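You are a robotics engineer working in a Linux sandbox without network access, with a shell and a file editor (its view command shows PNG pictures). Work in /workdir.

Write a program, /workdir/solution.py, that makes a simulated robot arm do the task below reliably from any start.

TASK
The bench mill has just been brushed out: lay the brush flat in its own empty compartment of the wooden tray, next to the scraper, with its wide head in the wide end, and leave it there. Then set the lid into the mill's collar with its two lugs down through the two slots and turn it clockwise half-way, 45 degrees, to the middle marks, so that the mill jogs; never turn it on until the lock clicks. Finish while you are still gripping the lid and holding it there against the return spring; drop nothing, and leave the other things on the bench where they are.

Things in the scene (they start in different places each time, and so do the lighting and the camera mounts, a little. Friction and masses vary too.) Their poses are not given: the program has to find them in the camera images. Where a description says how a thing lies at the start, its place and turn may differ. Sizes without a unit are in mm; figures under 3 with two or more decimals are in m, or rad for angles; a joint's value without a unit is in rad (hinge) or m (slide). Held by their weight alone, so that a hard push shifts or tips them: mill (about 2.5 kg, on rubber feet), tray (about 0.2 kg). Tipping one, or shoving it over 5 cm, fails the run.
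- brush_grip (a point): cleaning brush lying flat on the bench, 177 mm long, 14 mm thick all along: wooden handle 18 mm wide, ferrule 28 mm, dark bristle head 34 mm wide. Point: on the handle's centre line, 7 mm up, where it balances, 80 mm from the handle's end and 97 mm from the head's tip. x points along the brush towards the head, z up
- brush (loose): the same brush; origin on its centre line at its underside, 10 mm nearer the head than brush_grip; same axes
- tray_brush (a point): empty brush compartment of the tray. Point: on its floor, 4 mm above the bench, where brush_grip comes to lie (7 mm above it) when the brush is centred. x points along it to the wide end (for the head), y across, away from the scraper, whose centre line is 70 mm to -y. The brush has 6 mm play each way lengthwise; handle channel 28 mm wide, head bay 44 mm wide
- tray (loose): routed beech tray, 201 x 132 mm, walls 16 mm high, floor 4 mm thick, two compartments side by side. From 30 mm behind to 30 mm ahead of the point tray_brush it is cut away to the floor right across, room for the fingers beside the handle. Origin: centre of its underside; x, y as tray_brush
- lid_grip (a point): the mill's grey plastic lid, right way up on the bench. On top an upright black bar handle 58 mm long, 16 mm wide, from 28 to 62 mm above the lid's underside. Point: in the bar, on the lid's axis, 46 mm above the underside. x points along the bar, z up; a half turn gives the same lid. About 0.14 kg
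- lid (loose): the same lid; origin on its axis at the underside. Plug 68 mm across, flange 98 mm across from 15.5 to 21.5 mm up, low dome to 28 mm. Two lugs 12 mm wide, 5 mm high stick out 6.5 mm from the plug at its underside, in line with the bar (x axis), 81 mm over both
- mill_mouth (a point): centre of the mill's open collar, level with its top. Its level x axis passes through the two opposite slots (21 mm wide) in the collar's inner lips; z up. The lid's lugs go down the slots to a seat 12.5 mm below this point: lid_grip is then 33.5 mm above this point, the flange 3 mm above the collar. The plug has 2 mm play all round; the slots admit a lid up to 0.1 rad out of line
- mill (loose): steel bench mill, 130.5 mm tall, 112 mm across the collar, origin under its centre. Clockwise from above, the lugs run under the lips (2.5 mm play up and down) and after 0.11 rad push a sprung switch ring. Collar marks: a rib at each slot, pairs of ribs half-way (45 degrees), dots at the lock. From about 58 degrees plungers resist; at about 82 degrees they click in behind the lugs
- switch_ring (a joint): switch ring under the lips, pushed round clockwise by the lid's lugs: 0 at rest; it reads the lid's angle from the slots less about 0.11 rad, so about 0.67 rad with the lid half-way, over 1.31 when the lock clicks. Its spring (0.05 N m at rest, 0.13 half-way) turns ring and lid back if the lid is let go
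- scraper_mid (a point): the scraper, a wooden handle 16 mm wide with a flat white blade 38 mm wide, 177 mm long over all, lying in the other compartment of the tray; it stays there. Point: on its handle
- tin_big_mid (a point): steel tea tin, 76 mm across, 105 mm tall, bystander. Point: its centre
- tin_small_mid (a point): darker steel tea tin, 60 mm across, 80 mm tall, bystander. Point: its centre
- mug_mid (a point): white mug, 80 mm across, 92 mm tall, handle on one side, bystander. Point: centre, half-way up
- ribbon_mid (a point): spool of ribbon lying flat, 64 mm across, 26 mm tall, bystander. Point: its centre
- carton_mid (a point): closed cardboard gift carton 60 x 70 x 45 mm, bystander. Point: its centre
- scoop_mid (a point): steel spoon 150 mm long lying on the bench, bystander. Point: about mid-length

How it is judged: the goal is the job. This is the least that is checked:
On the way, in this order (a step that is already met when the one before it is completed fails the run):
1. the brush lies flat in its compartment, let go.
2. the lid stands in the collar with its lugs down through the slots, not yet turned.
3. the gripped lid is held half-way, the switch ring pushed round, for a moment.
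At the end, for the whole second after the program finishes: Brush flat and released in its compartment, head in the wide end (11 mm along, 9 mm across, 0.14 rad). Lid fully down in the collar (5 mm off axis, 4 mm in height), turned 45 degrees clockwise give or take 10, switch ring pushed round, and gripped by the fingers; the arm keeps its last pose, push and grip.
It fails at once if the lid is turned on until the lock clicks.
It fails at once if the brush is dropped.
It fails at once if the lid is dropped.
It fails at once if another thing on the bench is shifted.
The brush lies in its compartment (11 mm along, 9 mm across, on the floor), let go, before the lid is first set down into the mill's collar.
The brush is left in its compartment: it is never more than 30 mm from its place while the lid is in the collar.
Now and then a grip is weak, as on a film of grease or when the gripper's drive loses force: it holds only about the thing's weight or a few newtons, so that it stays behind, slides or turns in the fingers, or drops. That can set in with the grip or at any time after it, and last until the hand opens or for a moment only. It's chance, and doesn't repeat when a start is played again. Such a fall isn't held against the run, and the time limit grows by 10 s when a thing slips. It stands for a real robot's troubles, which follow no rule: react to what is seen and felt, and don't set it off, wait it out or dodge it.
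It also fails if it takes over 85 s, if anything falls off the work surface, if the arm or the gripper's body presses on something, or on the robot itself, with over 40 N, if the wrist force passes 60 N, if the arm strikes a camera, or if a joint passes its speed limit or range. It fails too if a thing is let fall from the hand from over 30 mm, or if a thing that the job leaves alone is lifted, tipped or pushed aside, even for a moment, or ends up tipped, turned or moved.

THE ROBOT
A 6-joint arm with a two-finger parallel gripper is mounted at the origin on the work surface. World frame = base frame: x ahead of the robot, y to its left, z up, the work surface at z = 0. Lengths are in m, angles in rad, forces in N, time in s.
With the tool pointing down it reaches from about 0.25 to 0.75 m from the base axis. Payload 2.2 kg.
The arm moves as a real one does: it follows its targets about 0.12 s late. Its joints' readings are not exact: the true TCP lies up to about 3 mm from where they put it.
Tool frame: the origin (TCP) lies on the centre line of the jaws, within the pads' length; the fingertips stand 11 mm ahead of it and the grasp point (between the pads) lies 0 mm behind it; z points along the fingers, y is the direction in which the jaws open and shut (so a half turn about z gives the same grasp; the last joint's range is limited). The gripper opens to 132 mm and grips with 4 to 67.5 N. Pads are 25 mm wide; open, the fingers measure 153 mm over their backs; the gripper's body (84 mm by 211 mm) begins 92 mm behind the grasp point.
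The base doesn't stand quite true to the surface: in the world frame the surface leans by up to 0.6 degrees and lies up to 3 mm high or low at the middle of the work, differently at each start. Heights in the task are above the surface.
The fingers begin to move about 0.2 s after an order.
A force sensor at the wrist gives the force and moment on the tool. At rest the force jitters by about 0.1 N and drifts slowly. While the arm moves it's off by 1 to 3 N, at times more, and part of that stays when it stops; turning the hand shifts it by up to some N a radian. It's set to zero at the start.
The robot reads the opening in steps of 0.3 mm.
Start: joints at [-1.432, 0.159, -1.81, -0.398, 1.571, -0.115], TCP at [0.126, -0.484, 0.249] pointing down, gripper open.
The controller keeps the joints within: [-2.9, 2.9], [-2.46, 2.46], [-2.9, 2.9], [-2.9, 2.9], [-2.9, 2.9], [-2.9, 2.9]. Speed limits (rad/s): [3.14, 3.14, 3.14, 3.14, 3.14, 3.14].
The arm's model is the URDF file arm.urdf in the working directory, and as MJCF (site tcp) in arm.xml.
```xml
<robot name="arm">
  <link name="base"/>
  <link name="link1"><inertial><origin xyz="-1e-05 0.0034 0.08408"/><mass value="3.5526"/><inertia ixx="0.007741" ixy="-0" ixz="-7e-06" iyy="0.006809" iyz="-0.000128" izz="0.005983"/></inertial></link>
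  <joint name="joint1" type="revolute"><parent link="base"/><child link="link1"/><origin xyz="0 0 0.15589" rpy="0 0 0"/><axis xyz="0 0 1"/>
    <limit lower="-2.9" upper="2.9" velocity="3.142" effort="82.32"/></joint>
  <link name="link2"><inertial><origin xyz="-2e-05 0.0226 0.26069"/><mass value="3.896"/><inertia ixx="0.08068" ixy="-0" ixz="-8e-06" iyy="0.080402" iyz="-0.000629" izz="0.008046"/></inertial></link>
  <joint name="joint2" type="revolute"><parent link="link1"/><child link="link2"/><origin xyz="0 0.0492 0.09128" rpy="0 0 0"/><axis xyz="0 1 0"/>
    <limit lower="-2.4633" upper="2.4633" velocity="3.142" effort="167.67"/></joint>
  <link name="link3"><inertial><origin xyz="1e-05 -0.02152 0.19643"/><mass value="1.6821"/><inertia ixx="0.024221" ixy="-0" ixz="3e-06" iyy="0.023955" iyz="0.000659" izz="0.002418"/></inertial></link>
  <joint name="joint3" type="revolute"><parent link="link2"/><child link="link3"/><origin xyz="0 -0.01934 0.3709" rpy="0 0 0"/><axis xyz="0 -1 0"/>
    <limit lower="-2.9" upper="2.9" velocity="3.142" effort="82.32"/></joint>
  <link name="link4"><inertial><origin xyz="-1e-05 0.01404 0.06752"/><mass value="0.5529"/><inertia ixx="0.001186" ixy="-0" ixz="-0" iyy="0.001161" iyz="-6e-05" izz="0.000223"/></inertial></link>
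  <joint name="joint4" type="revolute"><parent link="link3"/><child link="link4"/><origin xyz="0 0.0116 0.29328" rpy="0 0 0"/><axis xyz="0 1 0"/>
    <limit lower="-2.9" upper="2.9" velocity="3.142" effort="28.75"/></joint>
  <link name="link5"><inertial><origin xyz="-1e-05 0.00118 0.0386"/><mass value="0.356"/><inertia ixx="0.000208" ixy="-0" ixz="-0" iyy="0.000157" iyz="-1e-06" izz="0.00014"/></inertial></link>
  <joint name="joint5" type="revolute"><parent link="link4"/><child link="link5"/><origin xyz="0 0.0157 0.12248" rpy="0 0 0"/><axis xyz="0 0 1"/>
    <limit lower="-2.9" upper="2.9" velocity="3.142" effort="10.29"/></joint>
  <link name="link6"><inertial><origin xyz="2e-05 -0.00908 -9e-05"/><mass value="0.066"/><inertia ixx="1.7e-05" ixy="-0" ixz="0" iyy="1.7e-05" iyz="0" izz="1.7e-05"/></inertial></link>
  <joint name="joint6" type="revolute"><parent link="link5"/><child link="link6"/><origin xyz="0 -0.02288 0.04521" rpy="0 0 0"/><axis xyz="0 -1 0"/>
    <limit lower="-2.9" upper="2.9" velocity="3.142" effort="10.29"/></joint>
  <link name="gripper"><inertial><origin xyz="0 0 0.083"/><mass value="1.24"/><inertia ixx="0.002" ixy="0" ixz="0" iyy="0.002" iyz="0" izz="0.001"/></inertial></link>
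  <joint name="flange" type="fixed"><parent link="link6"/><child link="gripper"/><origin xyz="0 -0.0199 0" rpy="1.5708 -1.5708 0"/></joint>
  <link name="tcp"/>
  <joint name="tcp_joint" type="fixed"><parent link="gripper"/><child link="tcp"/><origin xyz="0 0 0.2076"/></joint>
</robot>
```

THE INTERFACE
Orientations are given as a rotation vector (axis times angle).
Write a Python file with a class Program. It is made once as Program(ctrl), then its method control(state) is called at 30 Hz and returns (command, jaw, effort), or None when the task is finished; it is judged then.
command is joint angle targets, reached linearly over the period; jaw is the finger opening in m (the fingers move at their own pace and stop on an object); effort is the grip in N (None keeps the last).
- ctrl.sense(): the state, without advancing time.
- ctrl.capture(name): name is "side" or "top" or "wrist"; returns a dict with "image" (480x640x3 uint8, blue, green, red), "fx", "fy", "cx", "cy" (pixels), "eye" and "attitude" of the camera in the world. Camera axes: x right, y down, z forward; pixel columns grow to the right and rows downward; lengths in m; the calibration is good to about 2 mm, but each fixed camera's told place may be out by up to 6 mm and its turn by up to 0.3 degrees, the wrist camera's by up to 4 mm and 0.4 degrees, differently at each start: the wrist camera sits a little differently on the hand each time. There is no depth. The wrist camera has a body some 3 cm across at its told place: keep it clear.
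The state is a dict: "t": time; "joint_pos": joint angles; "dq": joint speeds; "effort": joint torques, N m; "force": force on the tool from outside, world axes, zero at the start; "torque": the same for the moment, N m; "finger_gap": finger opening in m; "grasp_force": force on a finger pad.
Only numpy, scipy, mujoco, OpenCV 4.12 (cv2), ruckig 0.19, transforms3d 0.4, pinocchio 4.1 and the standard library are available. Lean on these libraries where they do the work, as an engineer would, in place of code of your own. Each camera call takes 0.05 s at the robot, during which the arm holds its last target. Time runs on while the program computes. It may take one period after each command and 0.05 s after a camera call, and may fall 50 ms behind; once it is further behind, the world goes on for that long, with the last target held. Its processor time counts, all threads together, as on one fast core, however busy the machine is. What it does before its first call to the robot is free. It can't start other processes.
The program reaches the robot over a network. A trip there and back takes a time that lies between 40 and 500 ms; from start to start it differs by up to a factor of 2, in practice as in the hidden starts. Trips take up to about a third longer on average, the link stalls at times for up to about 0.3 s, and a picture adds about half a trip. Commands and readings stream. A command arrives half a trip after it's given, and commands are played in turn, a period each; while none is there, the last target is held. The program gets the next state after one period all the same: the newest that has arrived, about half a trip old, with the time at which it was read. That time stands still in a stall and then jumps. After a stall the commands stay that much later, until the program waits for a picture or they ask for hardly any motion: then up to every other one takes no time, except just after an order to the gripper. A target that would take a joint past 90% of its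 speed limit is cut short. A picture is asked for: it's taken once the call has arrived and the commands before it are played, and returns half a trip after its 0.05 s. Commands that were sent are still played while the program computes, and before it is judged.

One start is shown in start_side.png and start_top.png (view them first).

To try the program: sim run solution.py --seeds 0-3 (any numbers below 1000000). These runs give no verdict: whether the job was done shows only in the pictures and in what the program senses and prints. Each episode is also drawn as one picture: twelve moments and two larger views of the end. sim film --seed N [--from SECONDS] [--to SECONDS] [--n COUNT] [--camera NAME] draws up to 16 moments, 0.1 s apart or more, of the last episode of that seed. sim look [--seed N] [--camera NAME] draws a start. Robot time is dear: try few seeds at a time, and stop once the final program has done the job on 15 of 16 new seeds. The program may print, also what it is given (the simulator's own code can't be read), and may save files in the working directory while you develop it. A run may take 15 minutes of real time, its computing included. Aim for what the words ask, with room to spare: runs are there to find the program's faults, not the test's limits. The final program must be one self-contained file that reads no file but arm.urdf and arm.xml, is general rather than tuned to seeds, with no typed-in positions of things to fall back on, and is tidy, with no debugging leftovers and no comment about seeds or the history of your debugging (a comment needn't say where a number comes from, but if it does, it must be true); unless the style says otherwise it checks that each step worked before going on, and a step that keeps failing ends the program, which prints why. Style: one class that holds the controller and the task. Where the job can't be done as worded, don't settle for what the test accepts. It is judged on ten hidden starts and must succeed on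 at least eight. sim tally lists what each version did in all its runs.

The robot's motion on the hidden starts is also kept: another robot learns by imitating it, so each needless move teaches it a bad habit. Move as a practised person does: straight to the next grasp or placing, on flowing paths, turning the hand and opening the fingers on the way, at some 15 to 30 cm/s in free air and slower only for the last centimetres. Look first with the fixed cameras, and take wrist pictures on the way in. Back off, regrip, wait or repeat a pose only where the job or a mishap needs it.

```bash
cd /workdir; ls -la; cat arm.xml; sim --help; nproc
```

View /workdir/start_side.png

View /workdir/start_top.png

```text
total 816
drwxr-xr-x  3 agent agent   4096 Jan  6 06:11 .
drwxr-xr-x 23 root  root    4096 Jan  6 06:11 ..
-rw-r--r--  1 agent agent   3021 Jan  1  1970 arm.urdf
-rw-r--r--  1 agent agent   2059 Jan  1  1970 arm.xml
drwxr-xr-x  2 agent agent   4096 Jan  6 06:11 pics
-rw-r--r--  1 agent agent 412237 Jan  1  1970 start_side.png
-rw-r--r--  1 agent agent 398592 Jan  1  1970 start_top.png
<mujoco model="arm">
  <compiler angle="radian" eulerseq="XYZ"/>
  <worldbody>
    <body name="link1" pos="0 0 0.15589" euler="0 0 0">
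      <joint name="joint1" axis="0 0 1" range="-2.9 2.9" armature="1.7"/>
      <inertial pos="-1e-05 0.0034 0.08408" mass="3.5526" fullinertia="0.007741 0.006809 0.005983 -0 -7e-06 -0.000128"/>
      <body name="link2" pos="0 0.0492 0.09128" euler="0 0 0">
        <joint name="joint2" axis="0 1 0" range="-2.4633 2.4633" armature="4.17"/>
        <inertial pos="-2e-05 0.0226 0.26069" mass="3.896" fullinertia="0.08068 0.080402 0.008046 -0 -8e-06 -0.000629"/>
        <body name="link3" pos="0 -0.01934 0.3709" euler="0 0 0">
          <joint name="joint3" axis="0 -1 0" range="-2.9 2.9" armature="1.51"/>
          <inertial pos="1e-05 -0.02152 0.19643" mass="1.6821" fullinertia="0.024221 0.023955 0.002418 -0 3e-06 0.000659"/>
          <body name="link4" pos="0 0.0116 0.29328" euler="0 0 0">
            <joint name="joint4" axis="0 1 0" range="-2.9 2.9" armature="0.213"/>
            <inertial pos="-1e-05 0.01404 0.06752" mass="0.5529" fullinertia="0.001186 0.001161 0.000223 -0 -0 -6e-05"/>
            <body name="link5" pos="0 0.0157 0.12248" euler="0 0 0">
              <joint name="joint5" axis="0 0 1" range="-2.9 2.9" armature="0.0499"/>
              <inertial pos="-1e-05 0.00118 0.0386" mass="0.356" fullinertia="0.000208 0.000157 0.00014 -0 -0 -1e-06"/>
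              <body name="link6" pos="0 -0.02288 0.04521" euler="0 0 0">
                <joint name="joint6" axis="0 -1 0" range="-2.9 2.9" armature="0.04"/>
                <inertial pos="2e-05 -0.00908 -9e-05" mass="0.066" fullinertia="1.7e-05 1.7e-05 1.7e-05 -0 0 0"/>
                <body name="gripper" pos="0 -0.0199 0" euler="1.5708 -1.5708 0">
                  <inertial pos="0 0 0.083" mass="1.24" diaginertia="0.002 0.002 0.001"/>
                  <site name="tcp" pos="0 0 0.2076"/>
                </body>
              </body>
            </body>
          </body>
        </body>
      </body>
    </body>
  </worldbody>
</mujoco>usage: sim [-h] {run,look,film,tally} ...

positional arguments:
  {run,look,film,tally}

options:
  -h, --help            show this help message and exit
4
```

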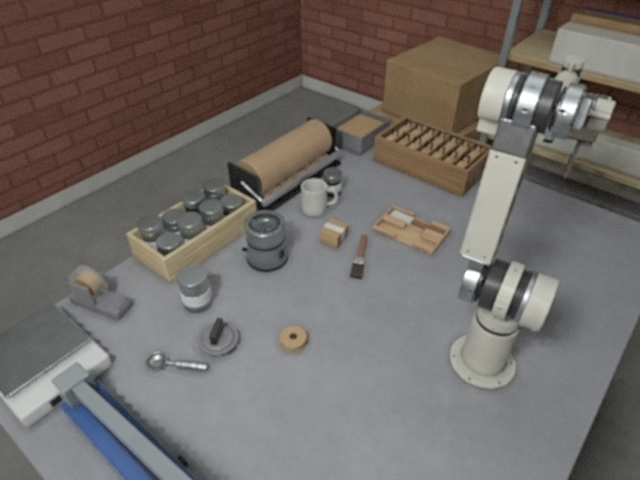

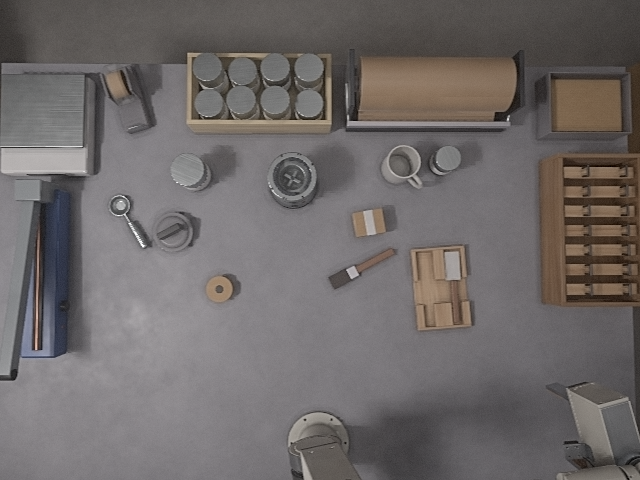

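```bash
cd /workdir; sim run -h; sim look -h; sim film -h; for s in 1 2 3 4 5 6; do sim look --seed $s --camera top; done; ls pics; python3 -V
```

```text
usage: sim run [-h] [--seeds SEEDS] [--film] program

positional arguments:
  program

options:
  -h, --help     show this help message and exit
  --seeds SEEDS
  --film
usage: sim look [-h] [--seed SEED] [--camera CAMERA]

options:
  -h, --help       show this help message and exit
  --seed SEED
  --camera CAMERA
usage: sim film [-h] [--seed SEED] [--from START] [--to STOP] [--n N]
                [--camera CAMERA]

options:
  -h, --help       show this help message and exit
  --seed SEED
  --from START
  --to STOP
  --n N
  --camera CAMERA
picture: /workdir/pics/look_1.png
picture: /workdir/pics/look_2.png
picture: /workdir/pics/look_3.png
picture: /workdir/pics/look_4.png
picture: /workdir/pics/look_5.png
picture: /workdir/pics/look_6.png
look_1.png
look_2.png
look_3.png
look_4.png
look_5.png
look_6.png
Python 3.13.15
```

```bash
cd /workdir; python3 -c "
import cv2,numpy as np
I=[cv2.imread(f'pics/look_{i}.png') for i in range(1,7)]
print(I[0].shape)
cv2.imwrite('m.png',np.vstack([np.hstack(I[i:i+2]) for i in (0,2,4)]))"
```

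View /workdir/m.png

```text
(480, 640, 3)
```

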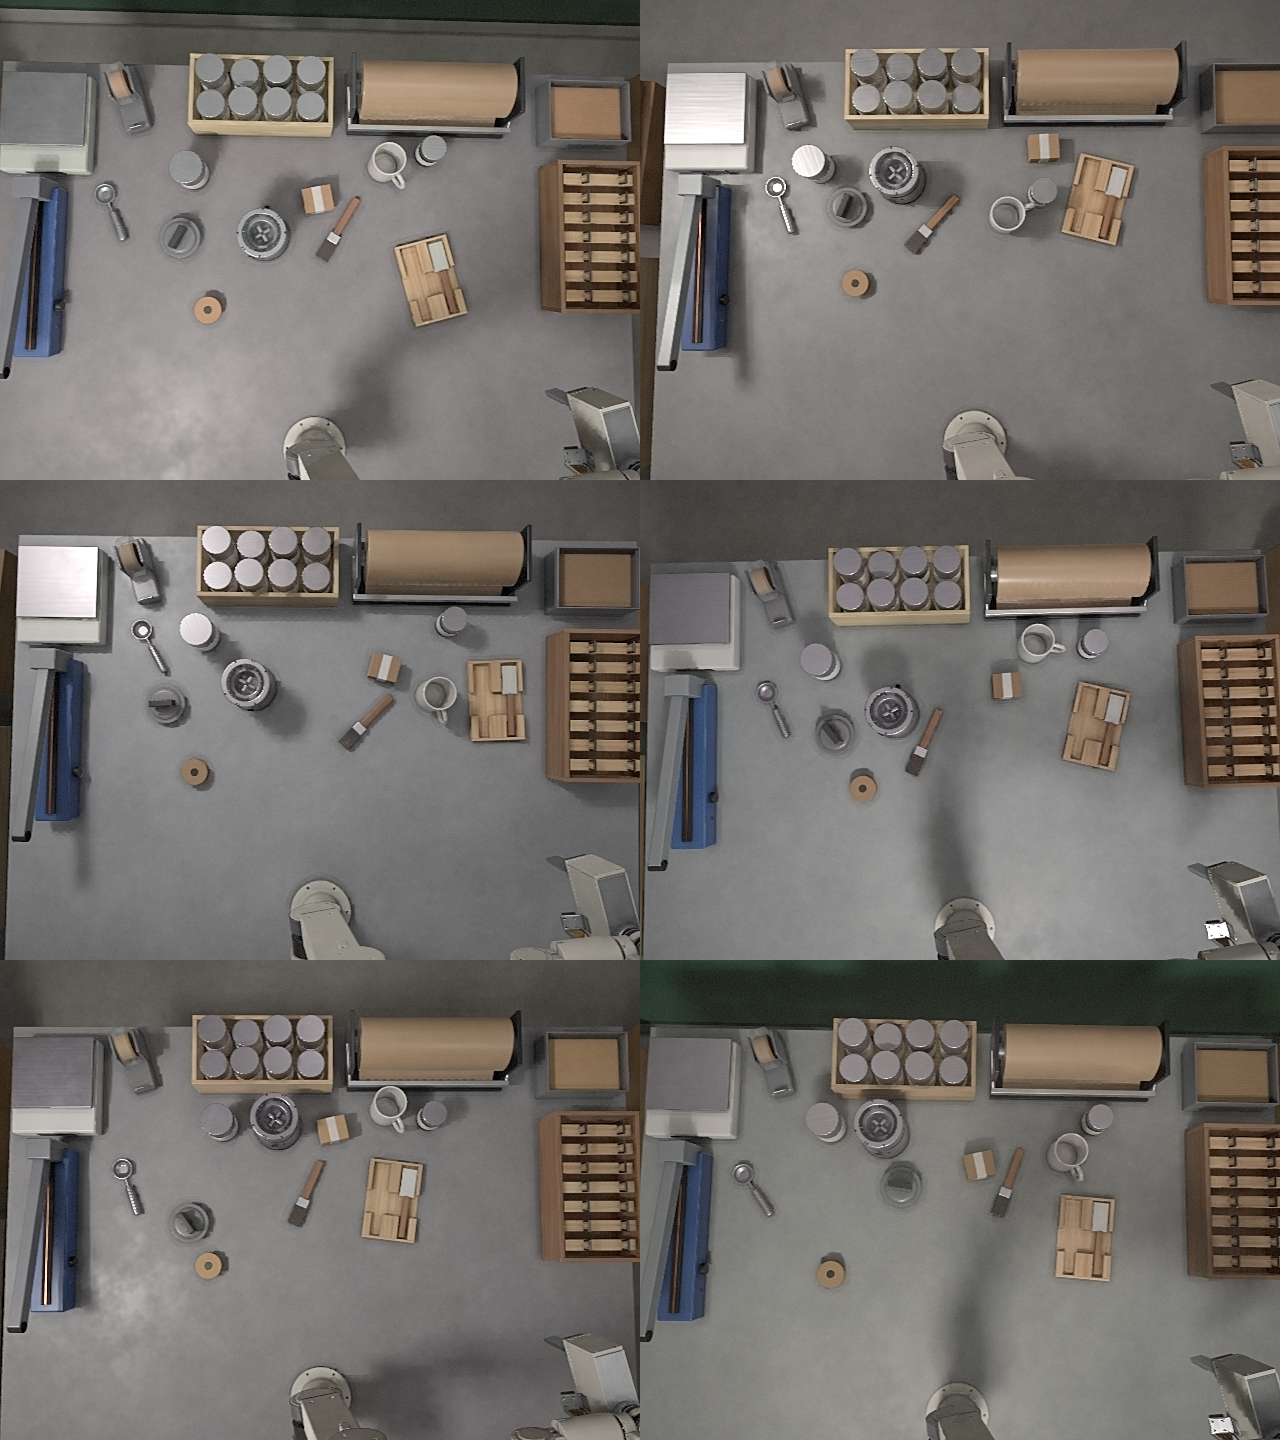

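```bash
cd /workdir; mkdir -p d; cat > probe0.py <<'E'
import numpy as np, pickle, mujoco, time
class Program:
    def __init__(s,ctrl):
        s.c=ctrl
        st=ctrl.sense(); print(st)
        D={'st':st}
        for n in ('top','side','wrist'):
            D[n]=ctrl.capture(n); print(n,{k:v for k,v in D[n].items() if k!='image'}, ctrl.sense()['t'])
        pickle.dump(D,open('d/p0.pkl','wb'))
    def control(s,st): return None
E
sim run probe0.py --seeds 1; python3 -c "
import pickle,cv2,mujoco,numpy as np
from scipy.spatial.transform import Rotation as R
np.set_printoptions(precision=4,suppress=True)
D=pickle.load(open('d/p0.pkl','rb'));cv2.imwrite('m.png',np.hstack([D['wrist']['image'],D['side']['image']]))
m=mujoco.MjModel.from_xml_path('arm.xml');d=mujoco.MjData(m);d.qpos[:]=D['st']['joint_pos'];mujoco.mj_forward(m,d)
p=d.site_xpos[0];M=d.site_xmat[0].reshape(3,3);print(p,M)
w=D['wrist'];print(M.T@(w['eye']-p),M.T@R.from_rotvec(w['attitude']).as_matrix())
"
```

View /workdir/m.png

```text
seed 1: ran (2.43 s)
  peaks (forces smoothed over 0.04 s; joint_speed as a share of its limit): {'wrist_N': 0.03, 'joint_speed': 0.0}
  printed:
    {'t': 0.0, 'joint_pos': array([-1.43160991,  0.15946083, -1.81064627, -0.39713854,  1.57079344,
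           -0.11459903]), 'dq': array([-0.00028119, -0.00018798, -0.00104421, -0.00096782,  0.00107857,
            0.0006889 ]), 'effort': array([  0.16975067, -15.60570428,  11.81255624,  -3.02329867,
             0.04987257,   0.03619093]), 'force': array([0., 0., 0.]), 'torque': array([0.00676923, 0.00451256, 0.00255072]), 'grasp_force': 0.0, 'finger_gap': 0.132354}
    top {'fx': 495.49001071800006, 'fy': 495.49001071800006, 'cx': 315.0272239571901, 'cy': 234.55106372302237, 'eye': array([0.43768317, 0.04153215, 1.23593771]), 'attitude': array([-2.21815033,  2.18439075, -0.09697315])} 0.25
    side {'fx': 498.1758418927963, 'fy': 498.1758418927963, 'cx': 312.65978895690535, 'cy': 238.97715534146772, 'eye': array([-0.12047992,  0.7900945 ,  1.01744756]), 'attitude': array([-0.88954012,  2.50606253, -1.09974888])} 0.6417
    wrist {'fx': 520.3145055876334, 'fy': 520.3145055876334, 'cx': 329.65231294982885, 'cy': 243.00084622788418, 'eye': array([ 0.14318231, -0.56700033,  0.43610158]), 'attitude': array([ 0.38968351, -3.05467507, -0.41667085])} 1.0083
1 run
[ 0.1255 -0.4835  0.2486] [[ 0.2511 -0.968  -0.0003]
 [-0.968  -0.2511  0.0022]
 [-0.0022 -0.0002 -1.    ]]
[ 0.0849  0.0038 -0.1877] [[-0.     -0.964  -0.2657]
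 [ 1.     -0.0001  0.0001]
 [-0.0001 -0.2657  0.964 ]]
```

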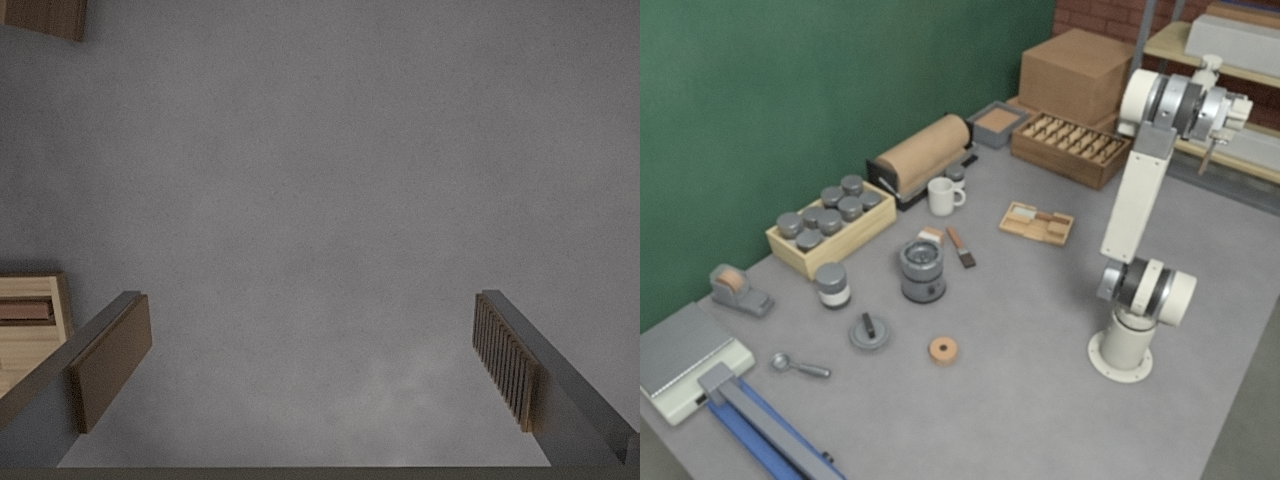

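```bash
cd /workdir; time (for s in $(seq 7 60); do echo $s; done | xargs -P4 -I{} sim look --seed {} --camera top >/dev/null); mkdir -p looks; cp pics/look_*.png looks/; python3 -c "
import cv2,numpy as np
I=[cv2.imread(f'looks/look_{i}.png')[90:360,80:560] for i in range(7,31)]
cv2.imwrite('m.png',np.vstack([np.hstack(I[i:i+4]) for i in range(0,24,4)]))
import pickle
from scipy.spatial.transform import Rotation as R
c=pickle.load(open('d/p0.pkl','rb'))['top']
def bp(u,v,z):
    r=R.from_rotvec(c['attitude']).apply([(u-c['cx'])/c['fx'],(v-c['cy'])/c['fy'],1]);return c['eye']+r*(z-c['eye'][2])/r[2]
for a in [(262,233,.13),(177,236,.06),(341,224,.01),(358,198,.01),(322,259,.01),(431,280,.016),(419,238,.016),(442,321,.016)]: print(bp(*a))
"
```

View /workdir/m.png

```text
[0.50931698 0.13278881 0.13      ]
[0.50350492 0.33863662 0.06      ]
[ 0.54269073 -0.05277401  0.01      ]
[ 0.60853541 -0.0945565   0.01      ]
[ 0.45506342 -0.00668897  0.01      ]
[ 0.40721444 -0.27635196  0.016     ]
[ 0.51057613 -0.24643576  0.016     ]
[ 0.30723016 -0.30351781  0.016     ]

real	1m35.168s
user	0m3.929s
sys	0m1.274s
```

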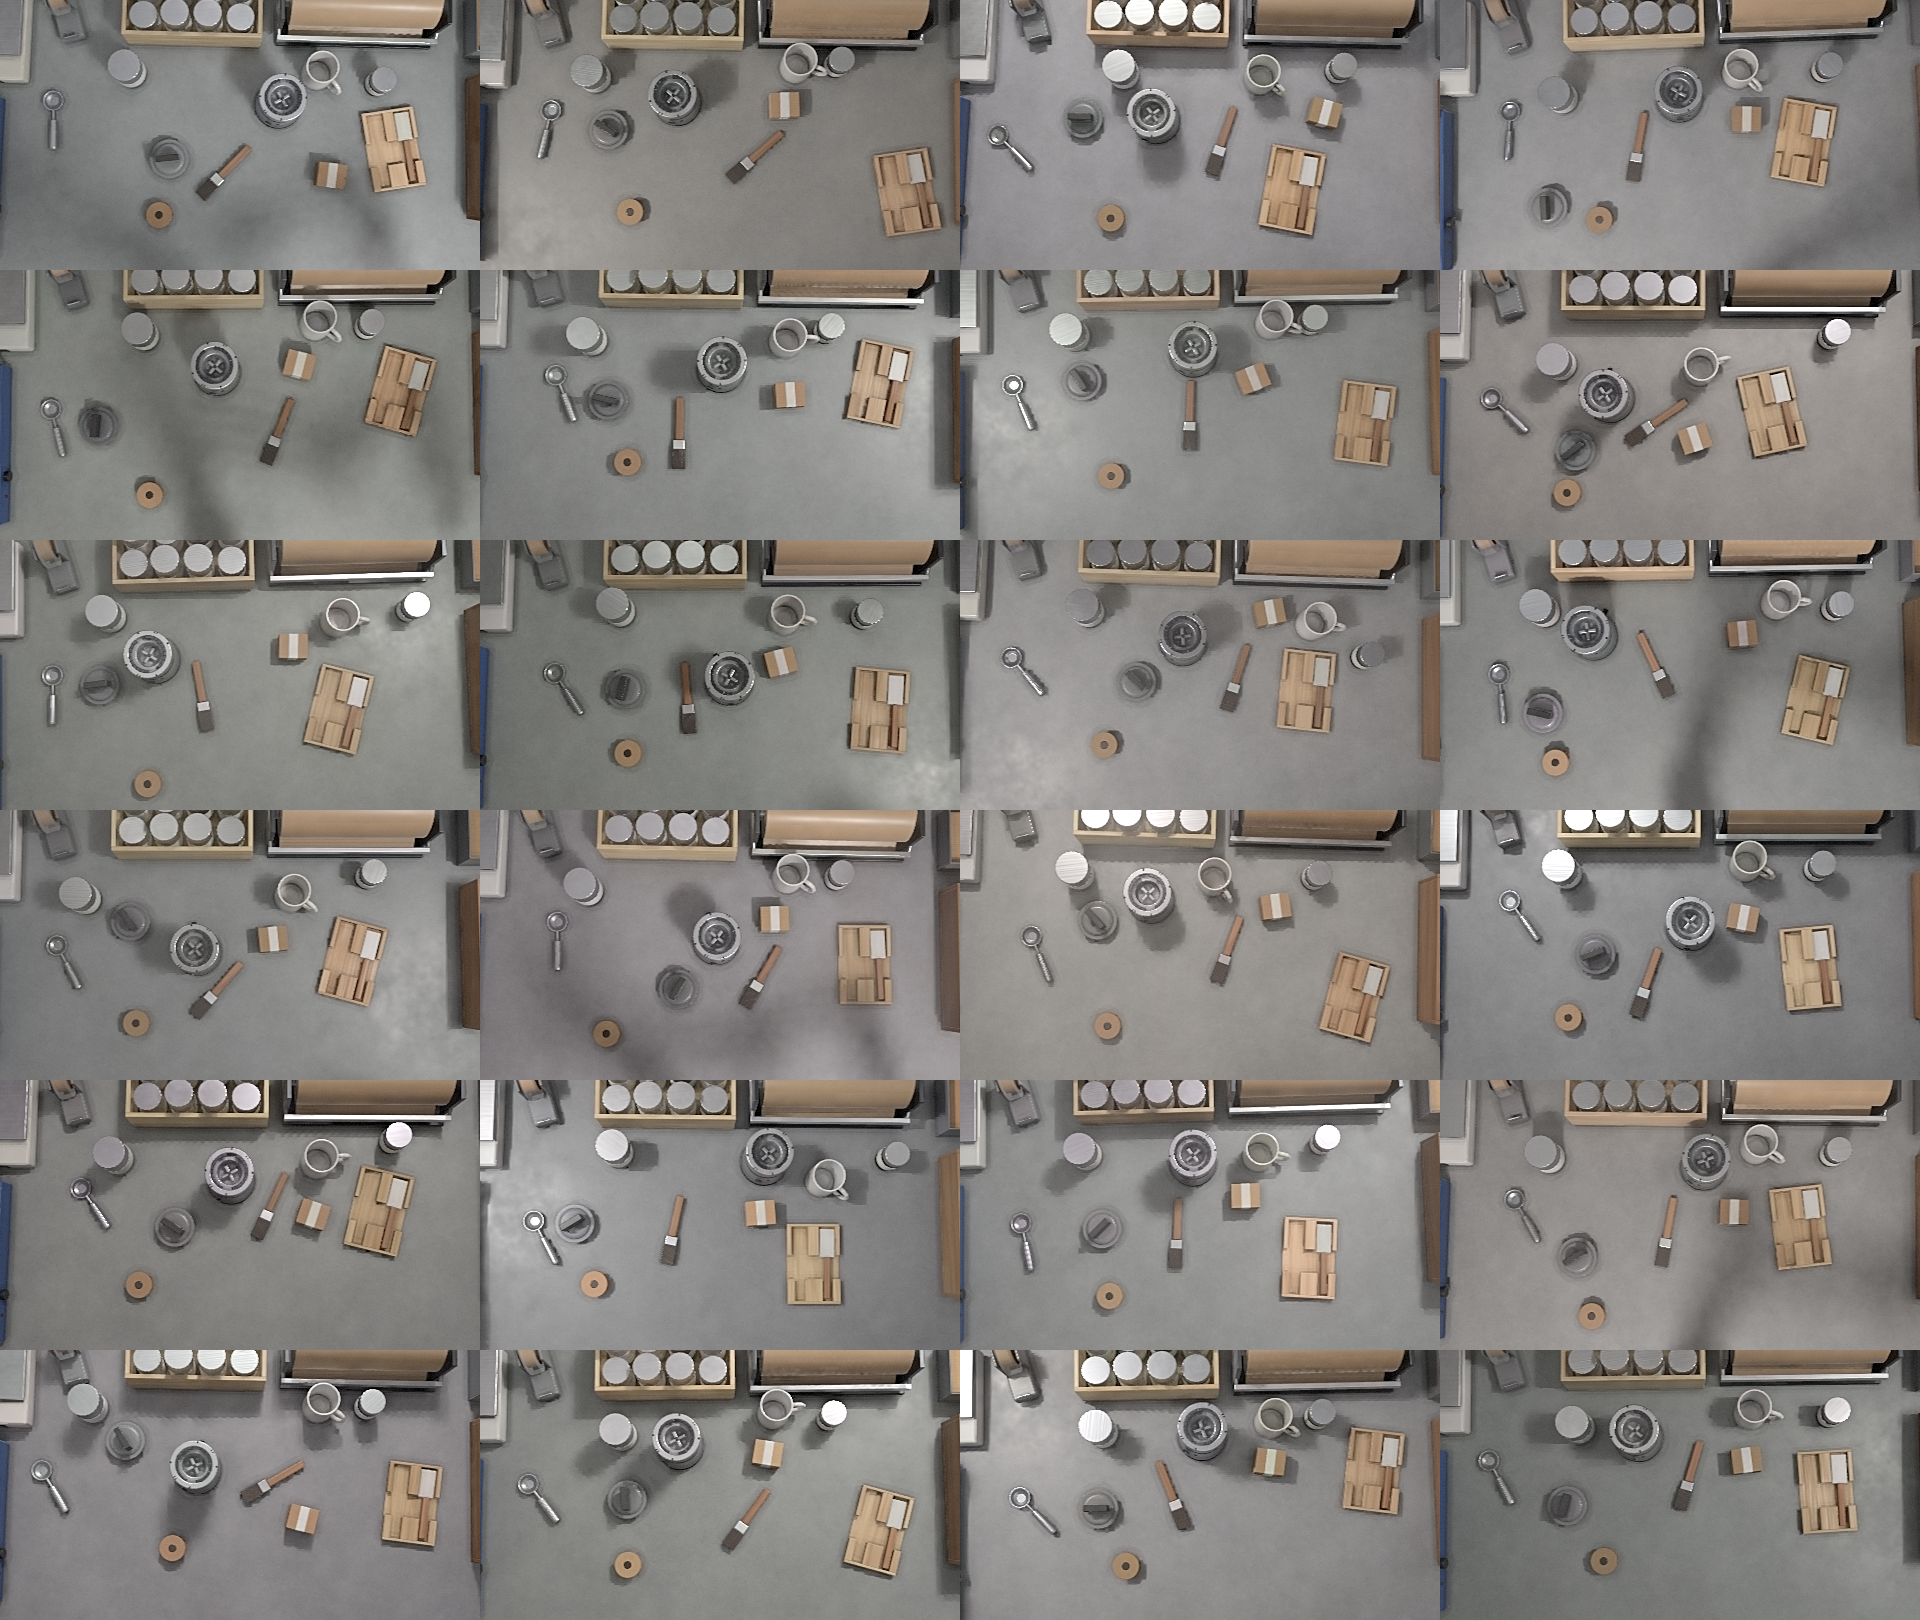

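```bash
cd /workdir; cat > base.txt <<'E'
import numpy as np, pickle, mujoco, time
from scipy.spatial.transform import Rotation as R
np.set_printoptions(precision=4,suppress=True,linewidth=200)
def down(y): return R.from_euler('z',y).as_matrix()@np.diag([1.,-1,-1])
class Program:
    def __init__(s,ctrl):
        s.c=ctrl; s.m=mujoco.MjModel.from_xml_path('arm.xml'); s.d=mujoco.MjData(s.m)
        s.st=ctrl.sense(); s.q=s.st['joint_pos'].copy(); s.jaw=.132; s.eff=20; s.g=s.task(); s.D={}; s.log=[]
    def fk(s,q):
        s.d.qpos[:]=q; mujoco.mj_kinematics(s.m,s.d); mujoco.mj_comPos(s.m,s.d); return s.d.site_xpos[0].copy(), s.d.site_xmat[0].reshape(3,3).copy()
    def ik(s,p,M,q):
        q=q.copy();J=np.zeros((6,6))
        for i in range(20):
            a,B=s.fk(q); e=np.r_[p-a,R.from_matrix(M@B.T).as_rotvec()]
            if abs(e).max()<1e-6: break
            mujoco.mj_jacSite(s.m,s.d,J[:3],J[3:],0); q+=np.linalg.solve(J.T@J+1e-6*np.eye(6),J.T@e)
        return q
    def go(s,p,y,T):
        a,B=s.fk(s.q); y0=np.arctan2(B[1,0],B[0,0]); y=y0+(y-y0+np.pi)%(2*np.pi)-np.pi; n=int(T*30)
        for i in range(1,n+1):
            u=i/n;u=u**3*(10-15*u+6*u*u); s.q=s.ik(a+(np.array(p)-a)*u,down(y0+(y-y0)*u),s.q); yield
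    def wait(s,T):
        for i in range(int(T*30)): yield
    def snap(s,n,cam='wrist'):
        yield from s.wait(.25)
        s.D[n]=s.c.capture(cam); s.D[n]['st']=s.c.sense()
    def control(s,st):
        s.st=st
        try: next(s.g)
        except StopIteration:
            s.D['log']=s.log; pickle.dump(s.D,open(OUT,'wb')); return None
        s.log.append((st,s.q.copy(),s.jaw))
        return s.q,s.jaw,s.eff
E
cp base.txt probe1.py; cat >> probe1.py <<'E'
    def task(s):
        s.jaw=.045
        yield from s.go([.40,-.245,.12],.27,1.8); yield from s.snap('tray12')
        yield from s.go([.40,-.245,.06],.27,.6); yield from s.snap('tray6')
        yield from s.go([.54,-.052,.16],-.52,1.5); yield from s.snap('brush16')
        yield from s.go([.54,-.052,.08],-.52,.7); yield from s.snap('brush8')
        yield from s.go([.54,-.052,.22],-.52,.8)
        yield from s.go([.509,.133,.22],0,1); yield from s.snap('mill22')
        yield from s.go([.509,.133,.165],0,.6); yield from s.snap('mill16')
        yield from s.go([.509,.133,.22],0,.6)
        yield from s.go([.503,.338,.18],-.6,1); yield from s.snap('lid18')
        yield from s.go([.503,.338,.10],-.6,.7); yield from s.snap('lid10');yield from s.snap('side','side');yield from s.snap('top','top')
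OUT='d/p1.pkl'
E
sim run probe1.py --seeds 1; python3 -c "
import pickle,cv2,numpy as np
D=pickle.load(open('d/p1.pkl','rb'));I=[v['image'] for k,v in D.items() if k!='log']
cv2.imwrite('m.png',np.vstack([np.hstack(I[i:i+2]) for i in (0,2,4)]));cv2.imwrite('m2.png',np.vstack([np.hstack(I[i:i+2]) for i in (6,8)]))"; ls pics | grep -v look
```

View /workdir/m.png

View /workdir/m2.png

```text
seed 1: ran (16.74 s)
  peaks (forces smoothed over 0.04 s; joint_speed as a share of its limit): {'wrist_N': 1.86, 'joint_speed': 0.55}
seed 1 drawn, picture: /workdir/pics/film_2_1.png
1 run
film_2_1.png
```

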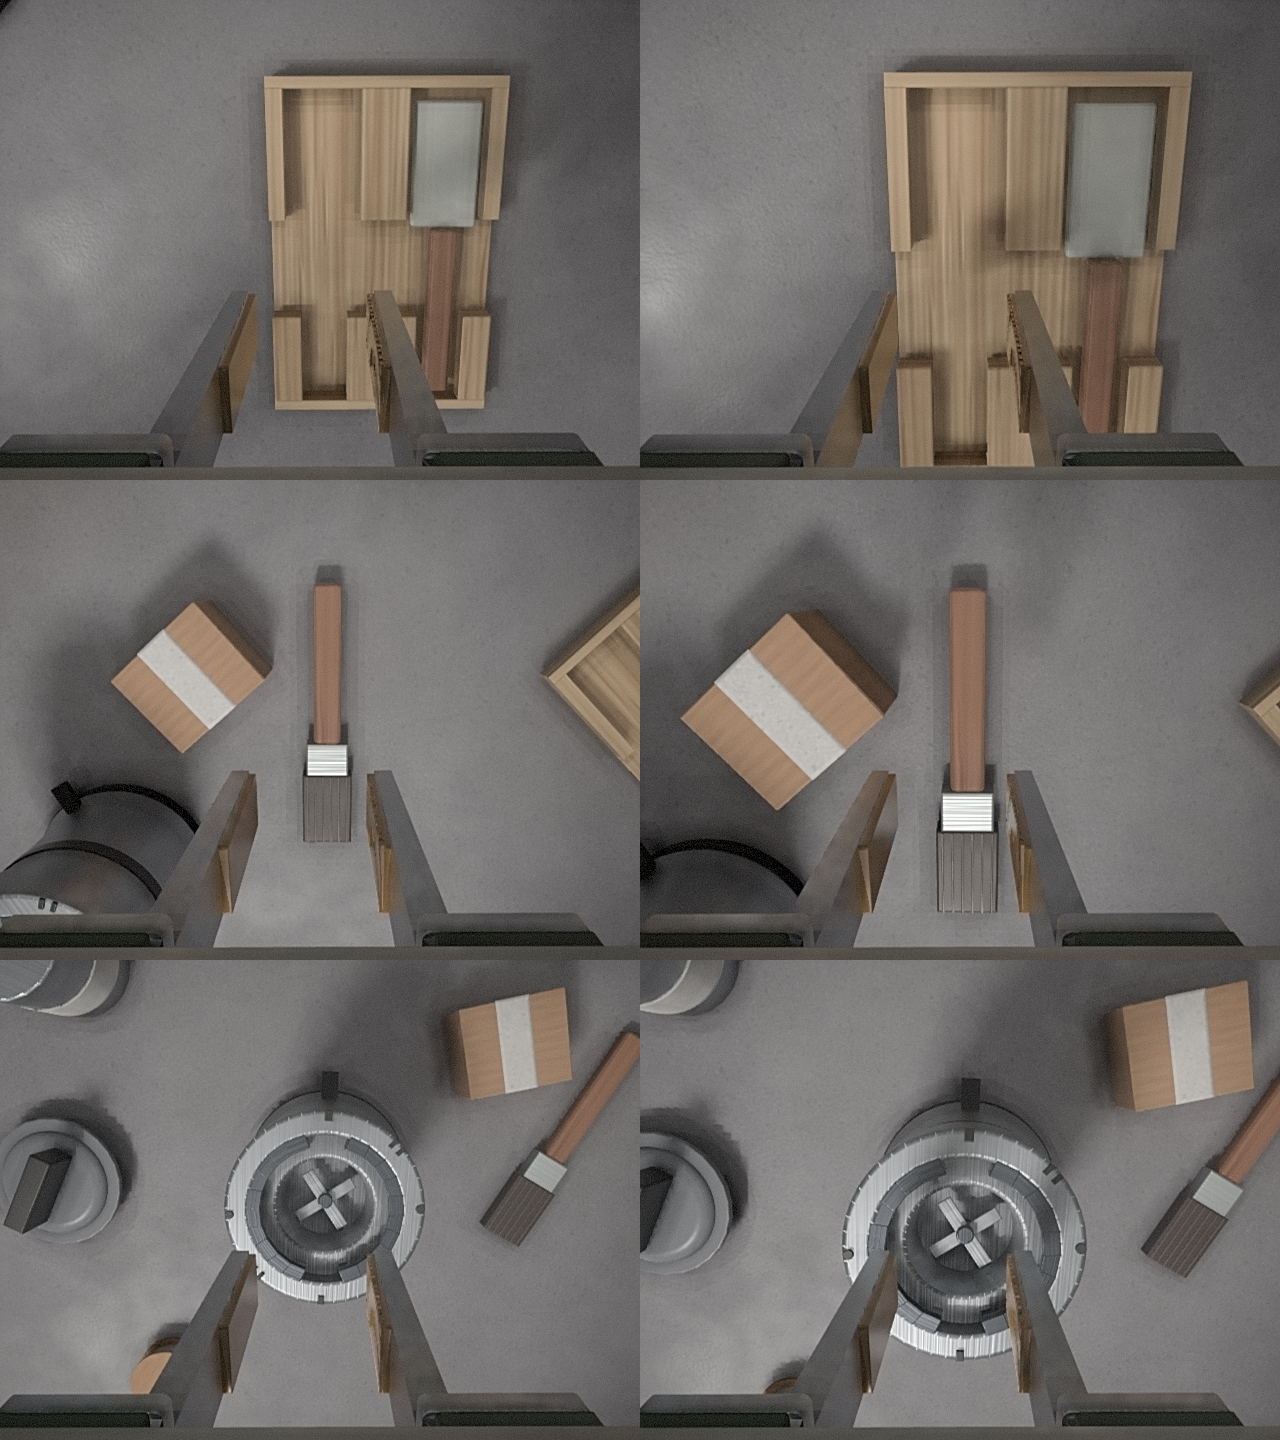

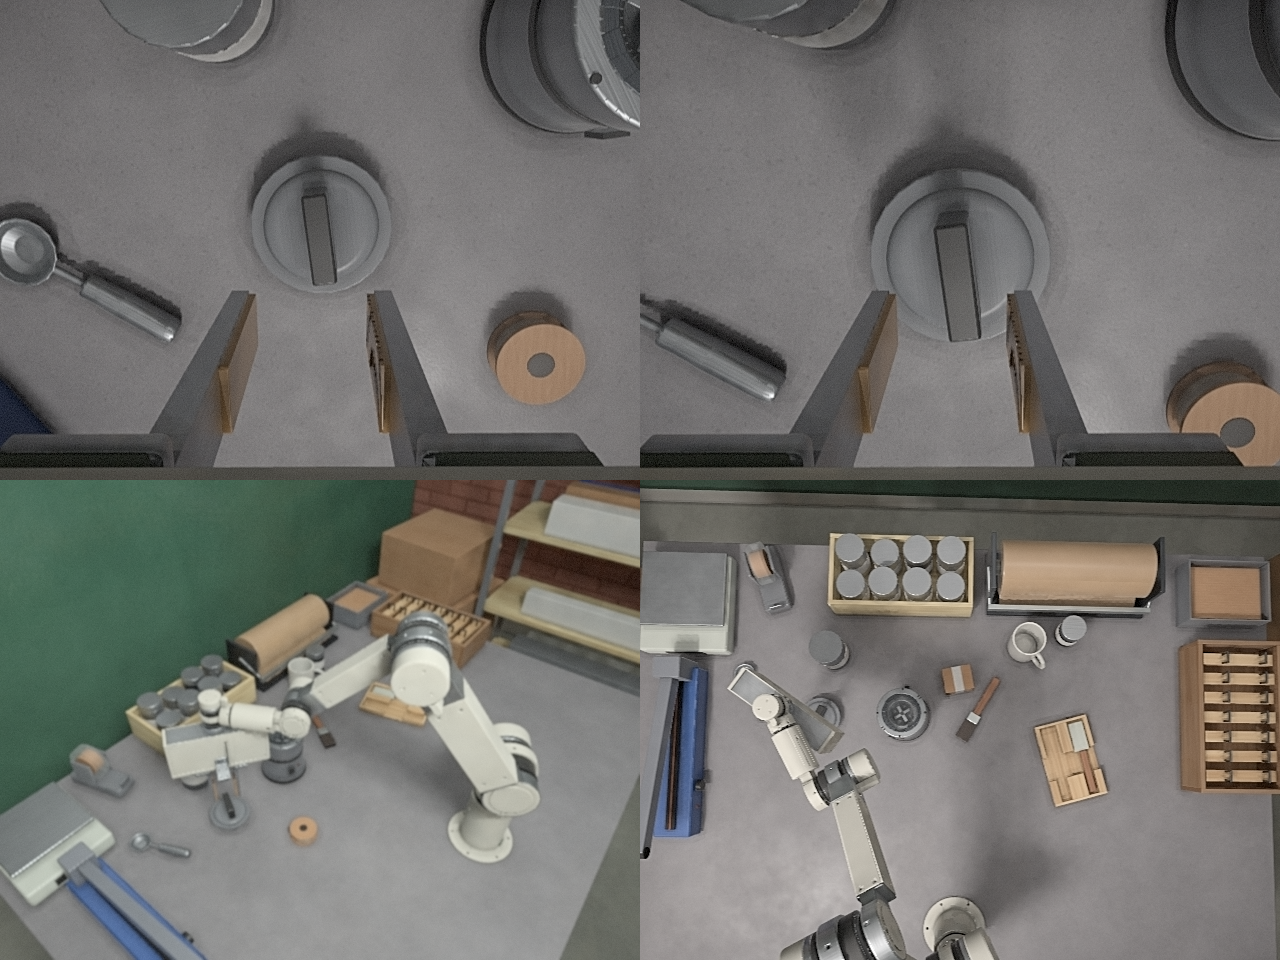

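```bash
cd /workdir; cat > u.py <<'E'
import pickle,cv2,numpy as np
from scipy.spatial.transform import Rotation as R
np.set_printoptions(precision=4,suppress=True,linewidth=200)
def proj(c,P):
    q=(P-c['eye'])@R.from_rotvec(c['attitude']).as_matrix()
    return np.stack([c['fx']*q[...,0]/q[...,2]+c['cx'],c['fy']*q[...,1]/q[...,2]+c['cy']],-1)
def rect(c,x,y,z,yaw,hx,hy,res,grid=True):
    a,b=np.meshgrid(np.arange(-hx,hx,res),np.arange(hy,-hy,-res))
    P=np.stack([x+a*np.cos(yaw)-b*np.sin(yaw),y+a*np.sin(yaw)+b*np.cos(yaw),z+0*a],-1)
    uv=proj(c,P).astype('f4');I=cv2.remap(c['image'],uv[...,0],uv[...,1],cv2.INTER_CUBIC)
    if grid:
        for k in np.arange(-20,21)*.01:
            cv2.line(I,(int((k+hx)/res),0),(int((k+hx)/res),14 if abs(k)>1e-6 else 40),(0,255,0));cv2.line(I,(0,int((hy-k)/res)),(14 if abs(k)>1e-6 else 40,int((hy-k)/res)),(0,255,0))
    return I
E
python3 -c "
from u import *
D=pickle.load(open('d/p1.pkl','rb'));T=pickle.load(open('d/p0.pkl','rb'))['top']
A=[rect(D['mill22'],.509,.133,.1305,0,.08,.08,.00025),rect(T,.509,.133,.1305,0,.08,.08,.00025),rect(D['lid10'],.503,.338,.0215,-.6,.08,.08,.00025)]
B=[rect(D['tray12'],.407,-.276,.016,.27,.12,.08,.00025),rect(D['brush8'],.54,-.052,.012,2.62,.12,.08,.00025)]
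cv2.imwrite('m.png',np.vstack([np.hstack(A),np.hstack(B)]))"; sim film --seed 1 --from 5 --to 7 --n 4 --camera side
```

View /workdir/m.png

View /workdir/pics/film_2_1.png

```text
picture: /workdir/pics/part_0_1.png
```

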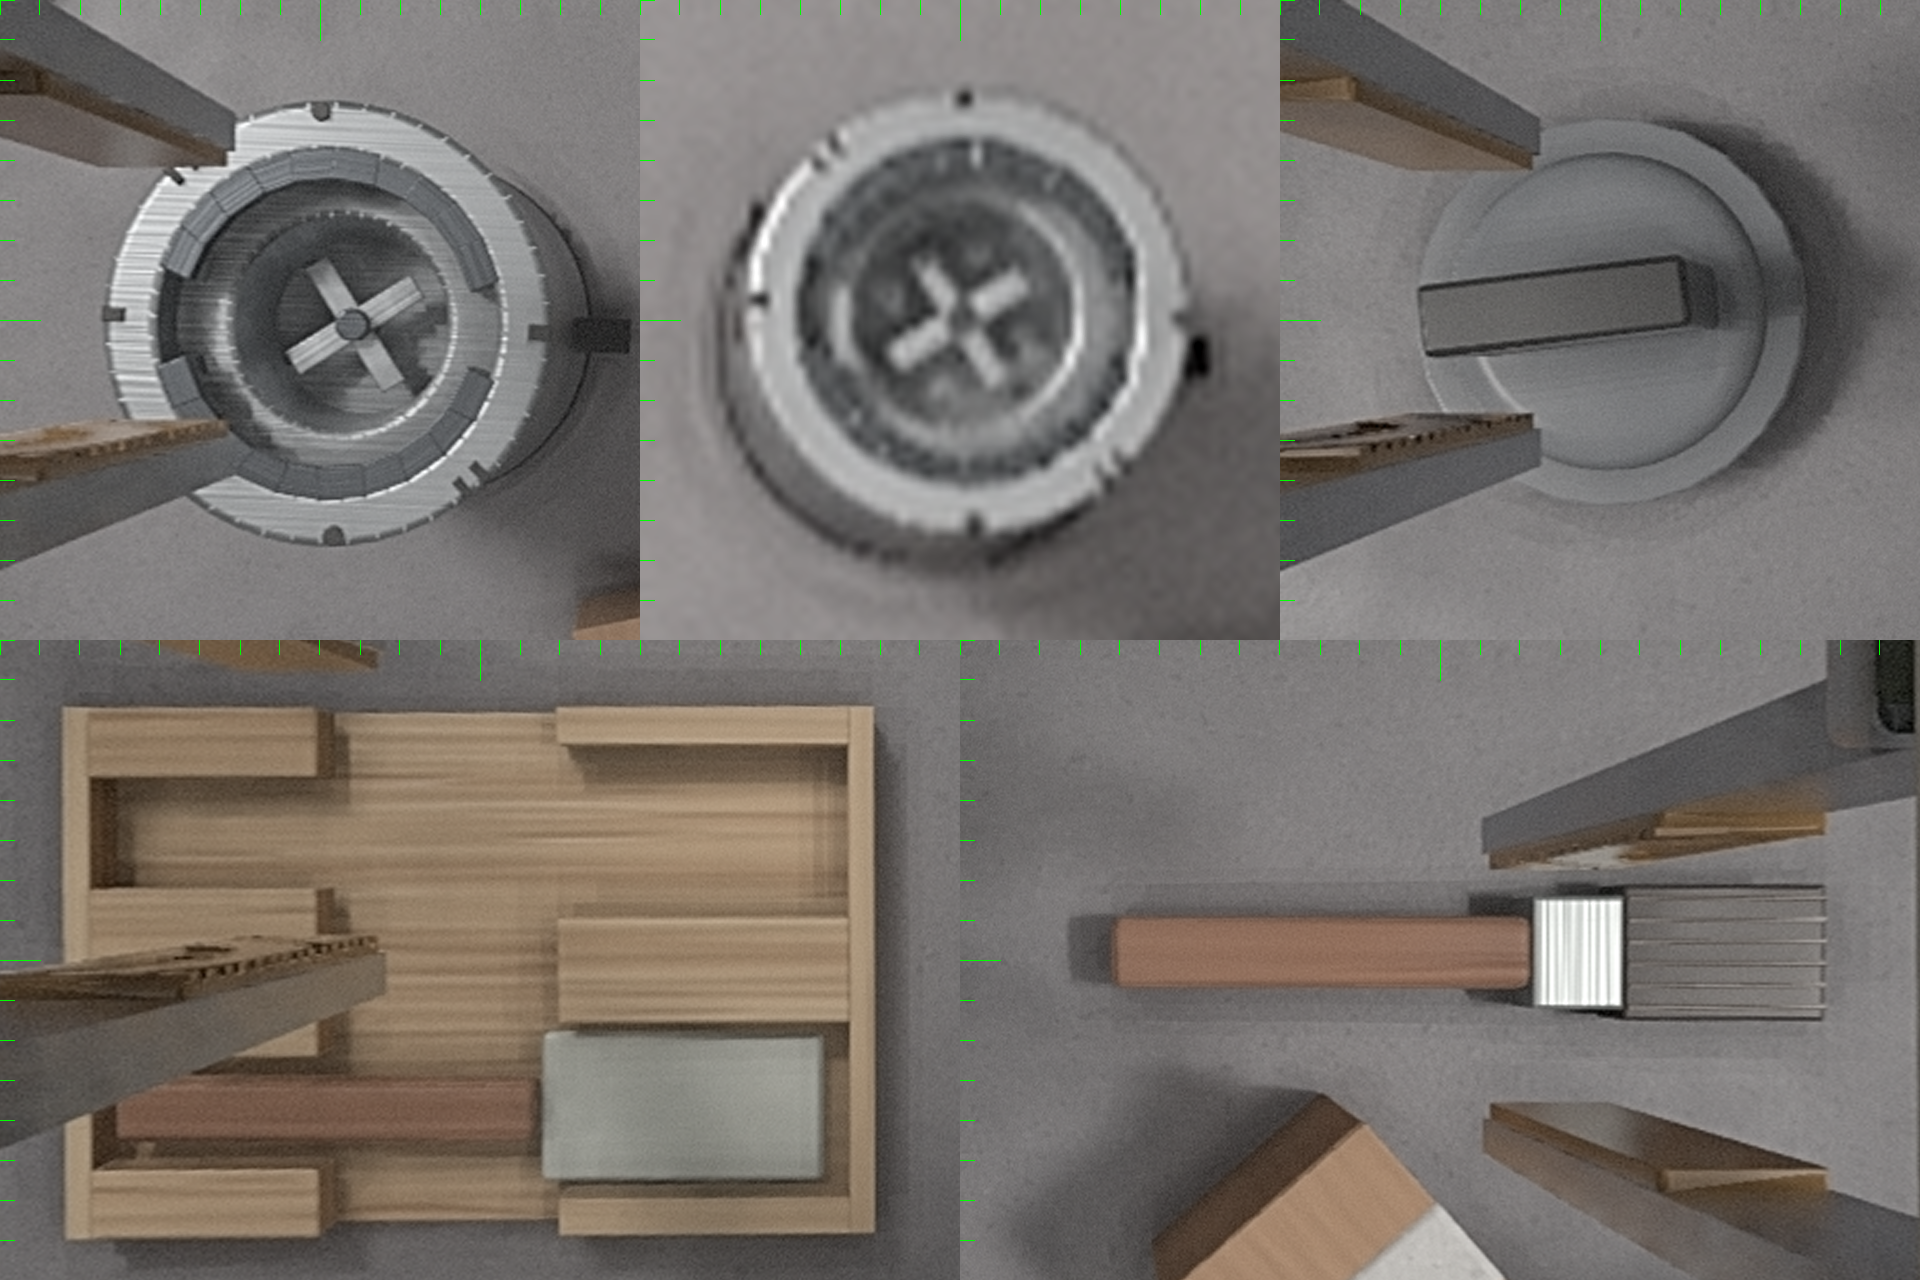

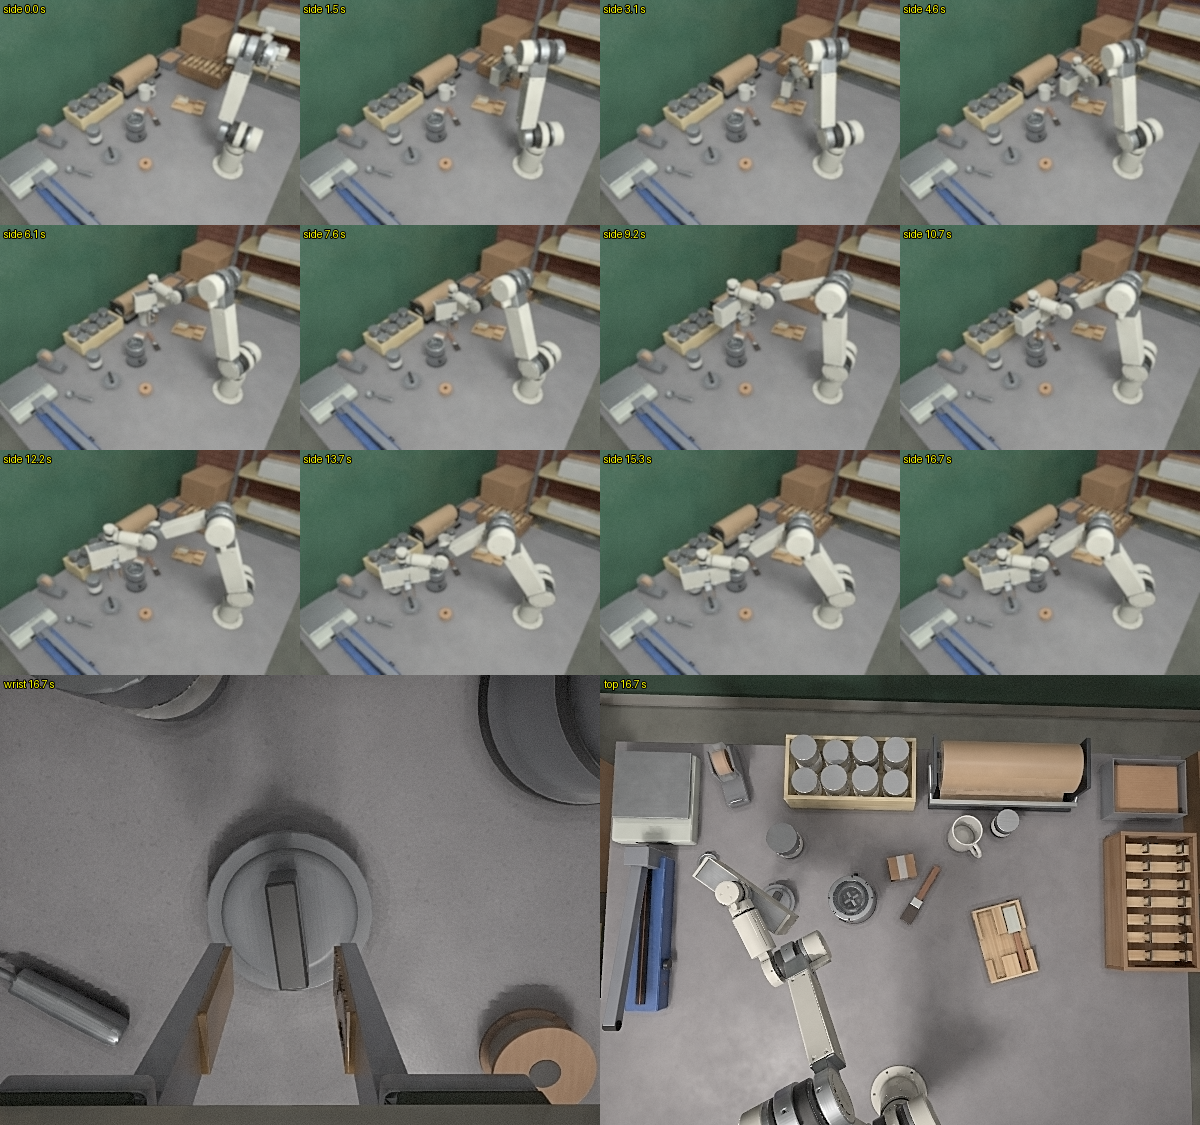

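```bash
cd /workdir; cp base.txt probe2.py; cat >> probe2.py <<'E'
    def goq(s,q,T):
        a=s.q.copy(); n=int(T*30)
        for i in range(1,n+1):
            u=i/n;u=u**3*(10-15*u+6*u*u); s.q=a+(q-a)*u; yield
    def task(s):
        s.jaw=.04
        yield from s.snap('w0')
        q=np.array([0,-0.1,-1.0,0.67,1.571,0]); print(s.fk(q))
        q=np.array([0,-0.1,-1.3,-1.2,1.571,0]); print(s.fk(q))
        yield from s.goq(q,2.2); yield from s.snap('a','top'); yield from s.snap('as','side')
        q=q.copy();q[5]=1.571
        yield from s.goq(q,1.2); yield from s.snap('b','top'); yield from s.snap('bs','side')
        q=s.ik(np.array([.35,0.,.2]),down(0),np.array([0,.16,-1.81,-.4,1.571,0]))
        yield from s.goq(q,2.); s.jaw=.018
        yield from s.go([.35,0,.022],0,1.2); yield from s.snap('w1')
        yield from s.wait(.3); f0=s.st['force'][2]; z=.022
        while s.st['force'][2]-f0<6 and z>0:
            z-=.004/30; s.q=s.ik(np.array([.35,0,z]),down(0),s.q); yield
        yield from s.wait(.7)
        yield from s.go([.35,0,.05],0,.7)
OUT='d/p2.pkl'
E
python3 - <<'E'
import mujoco,numpy as np
np.set_printoptions(precision=3,suppress=True)
m=mujoco.MjModel.from_xml_path('/workdir/arm.xml');d=mujoco.MjData(m)
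for q in ([0,-0.1,-1.3,-1.2,1.571,0],[0,-0.3,-1.2,-.9,1.571,0],[0,-0.3,-1.2,-2.47+1.57,1.571,0],[0,-0.4,-1.4,-1.0,1.571,0]):
    d.qpos[:]=q;mujoco.mj_forward(m,d);print(d.site_xpos[0],d.site_xmat[0].reshape(3,3)[:,2])
E
```

```text
[0.487 0.057 0.89 ] [1. 0. 0.]
[0.371 0.057 0.952] [1. 0. 0.]
[0.371 0.057 0.952] [1. 0. 0.]
[0.353 0.057 0.915] [1. 0. 0.]
```

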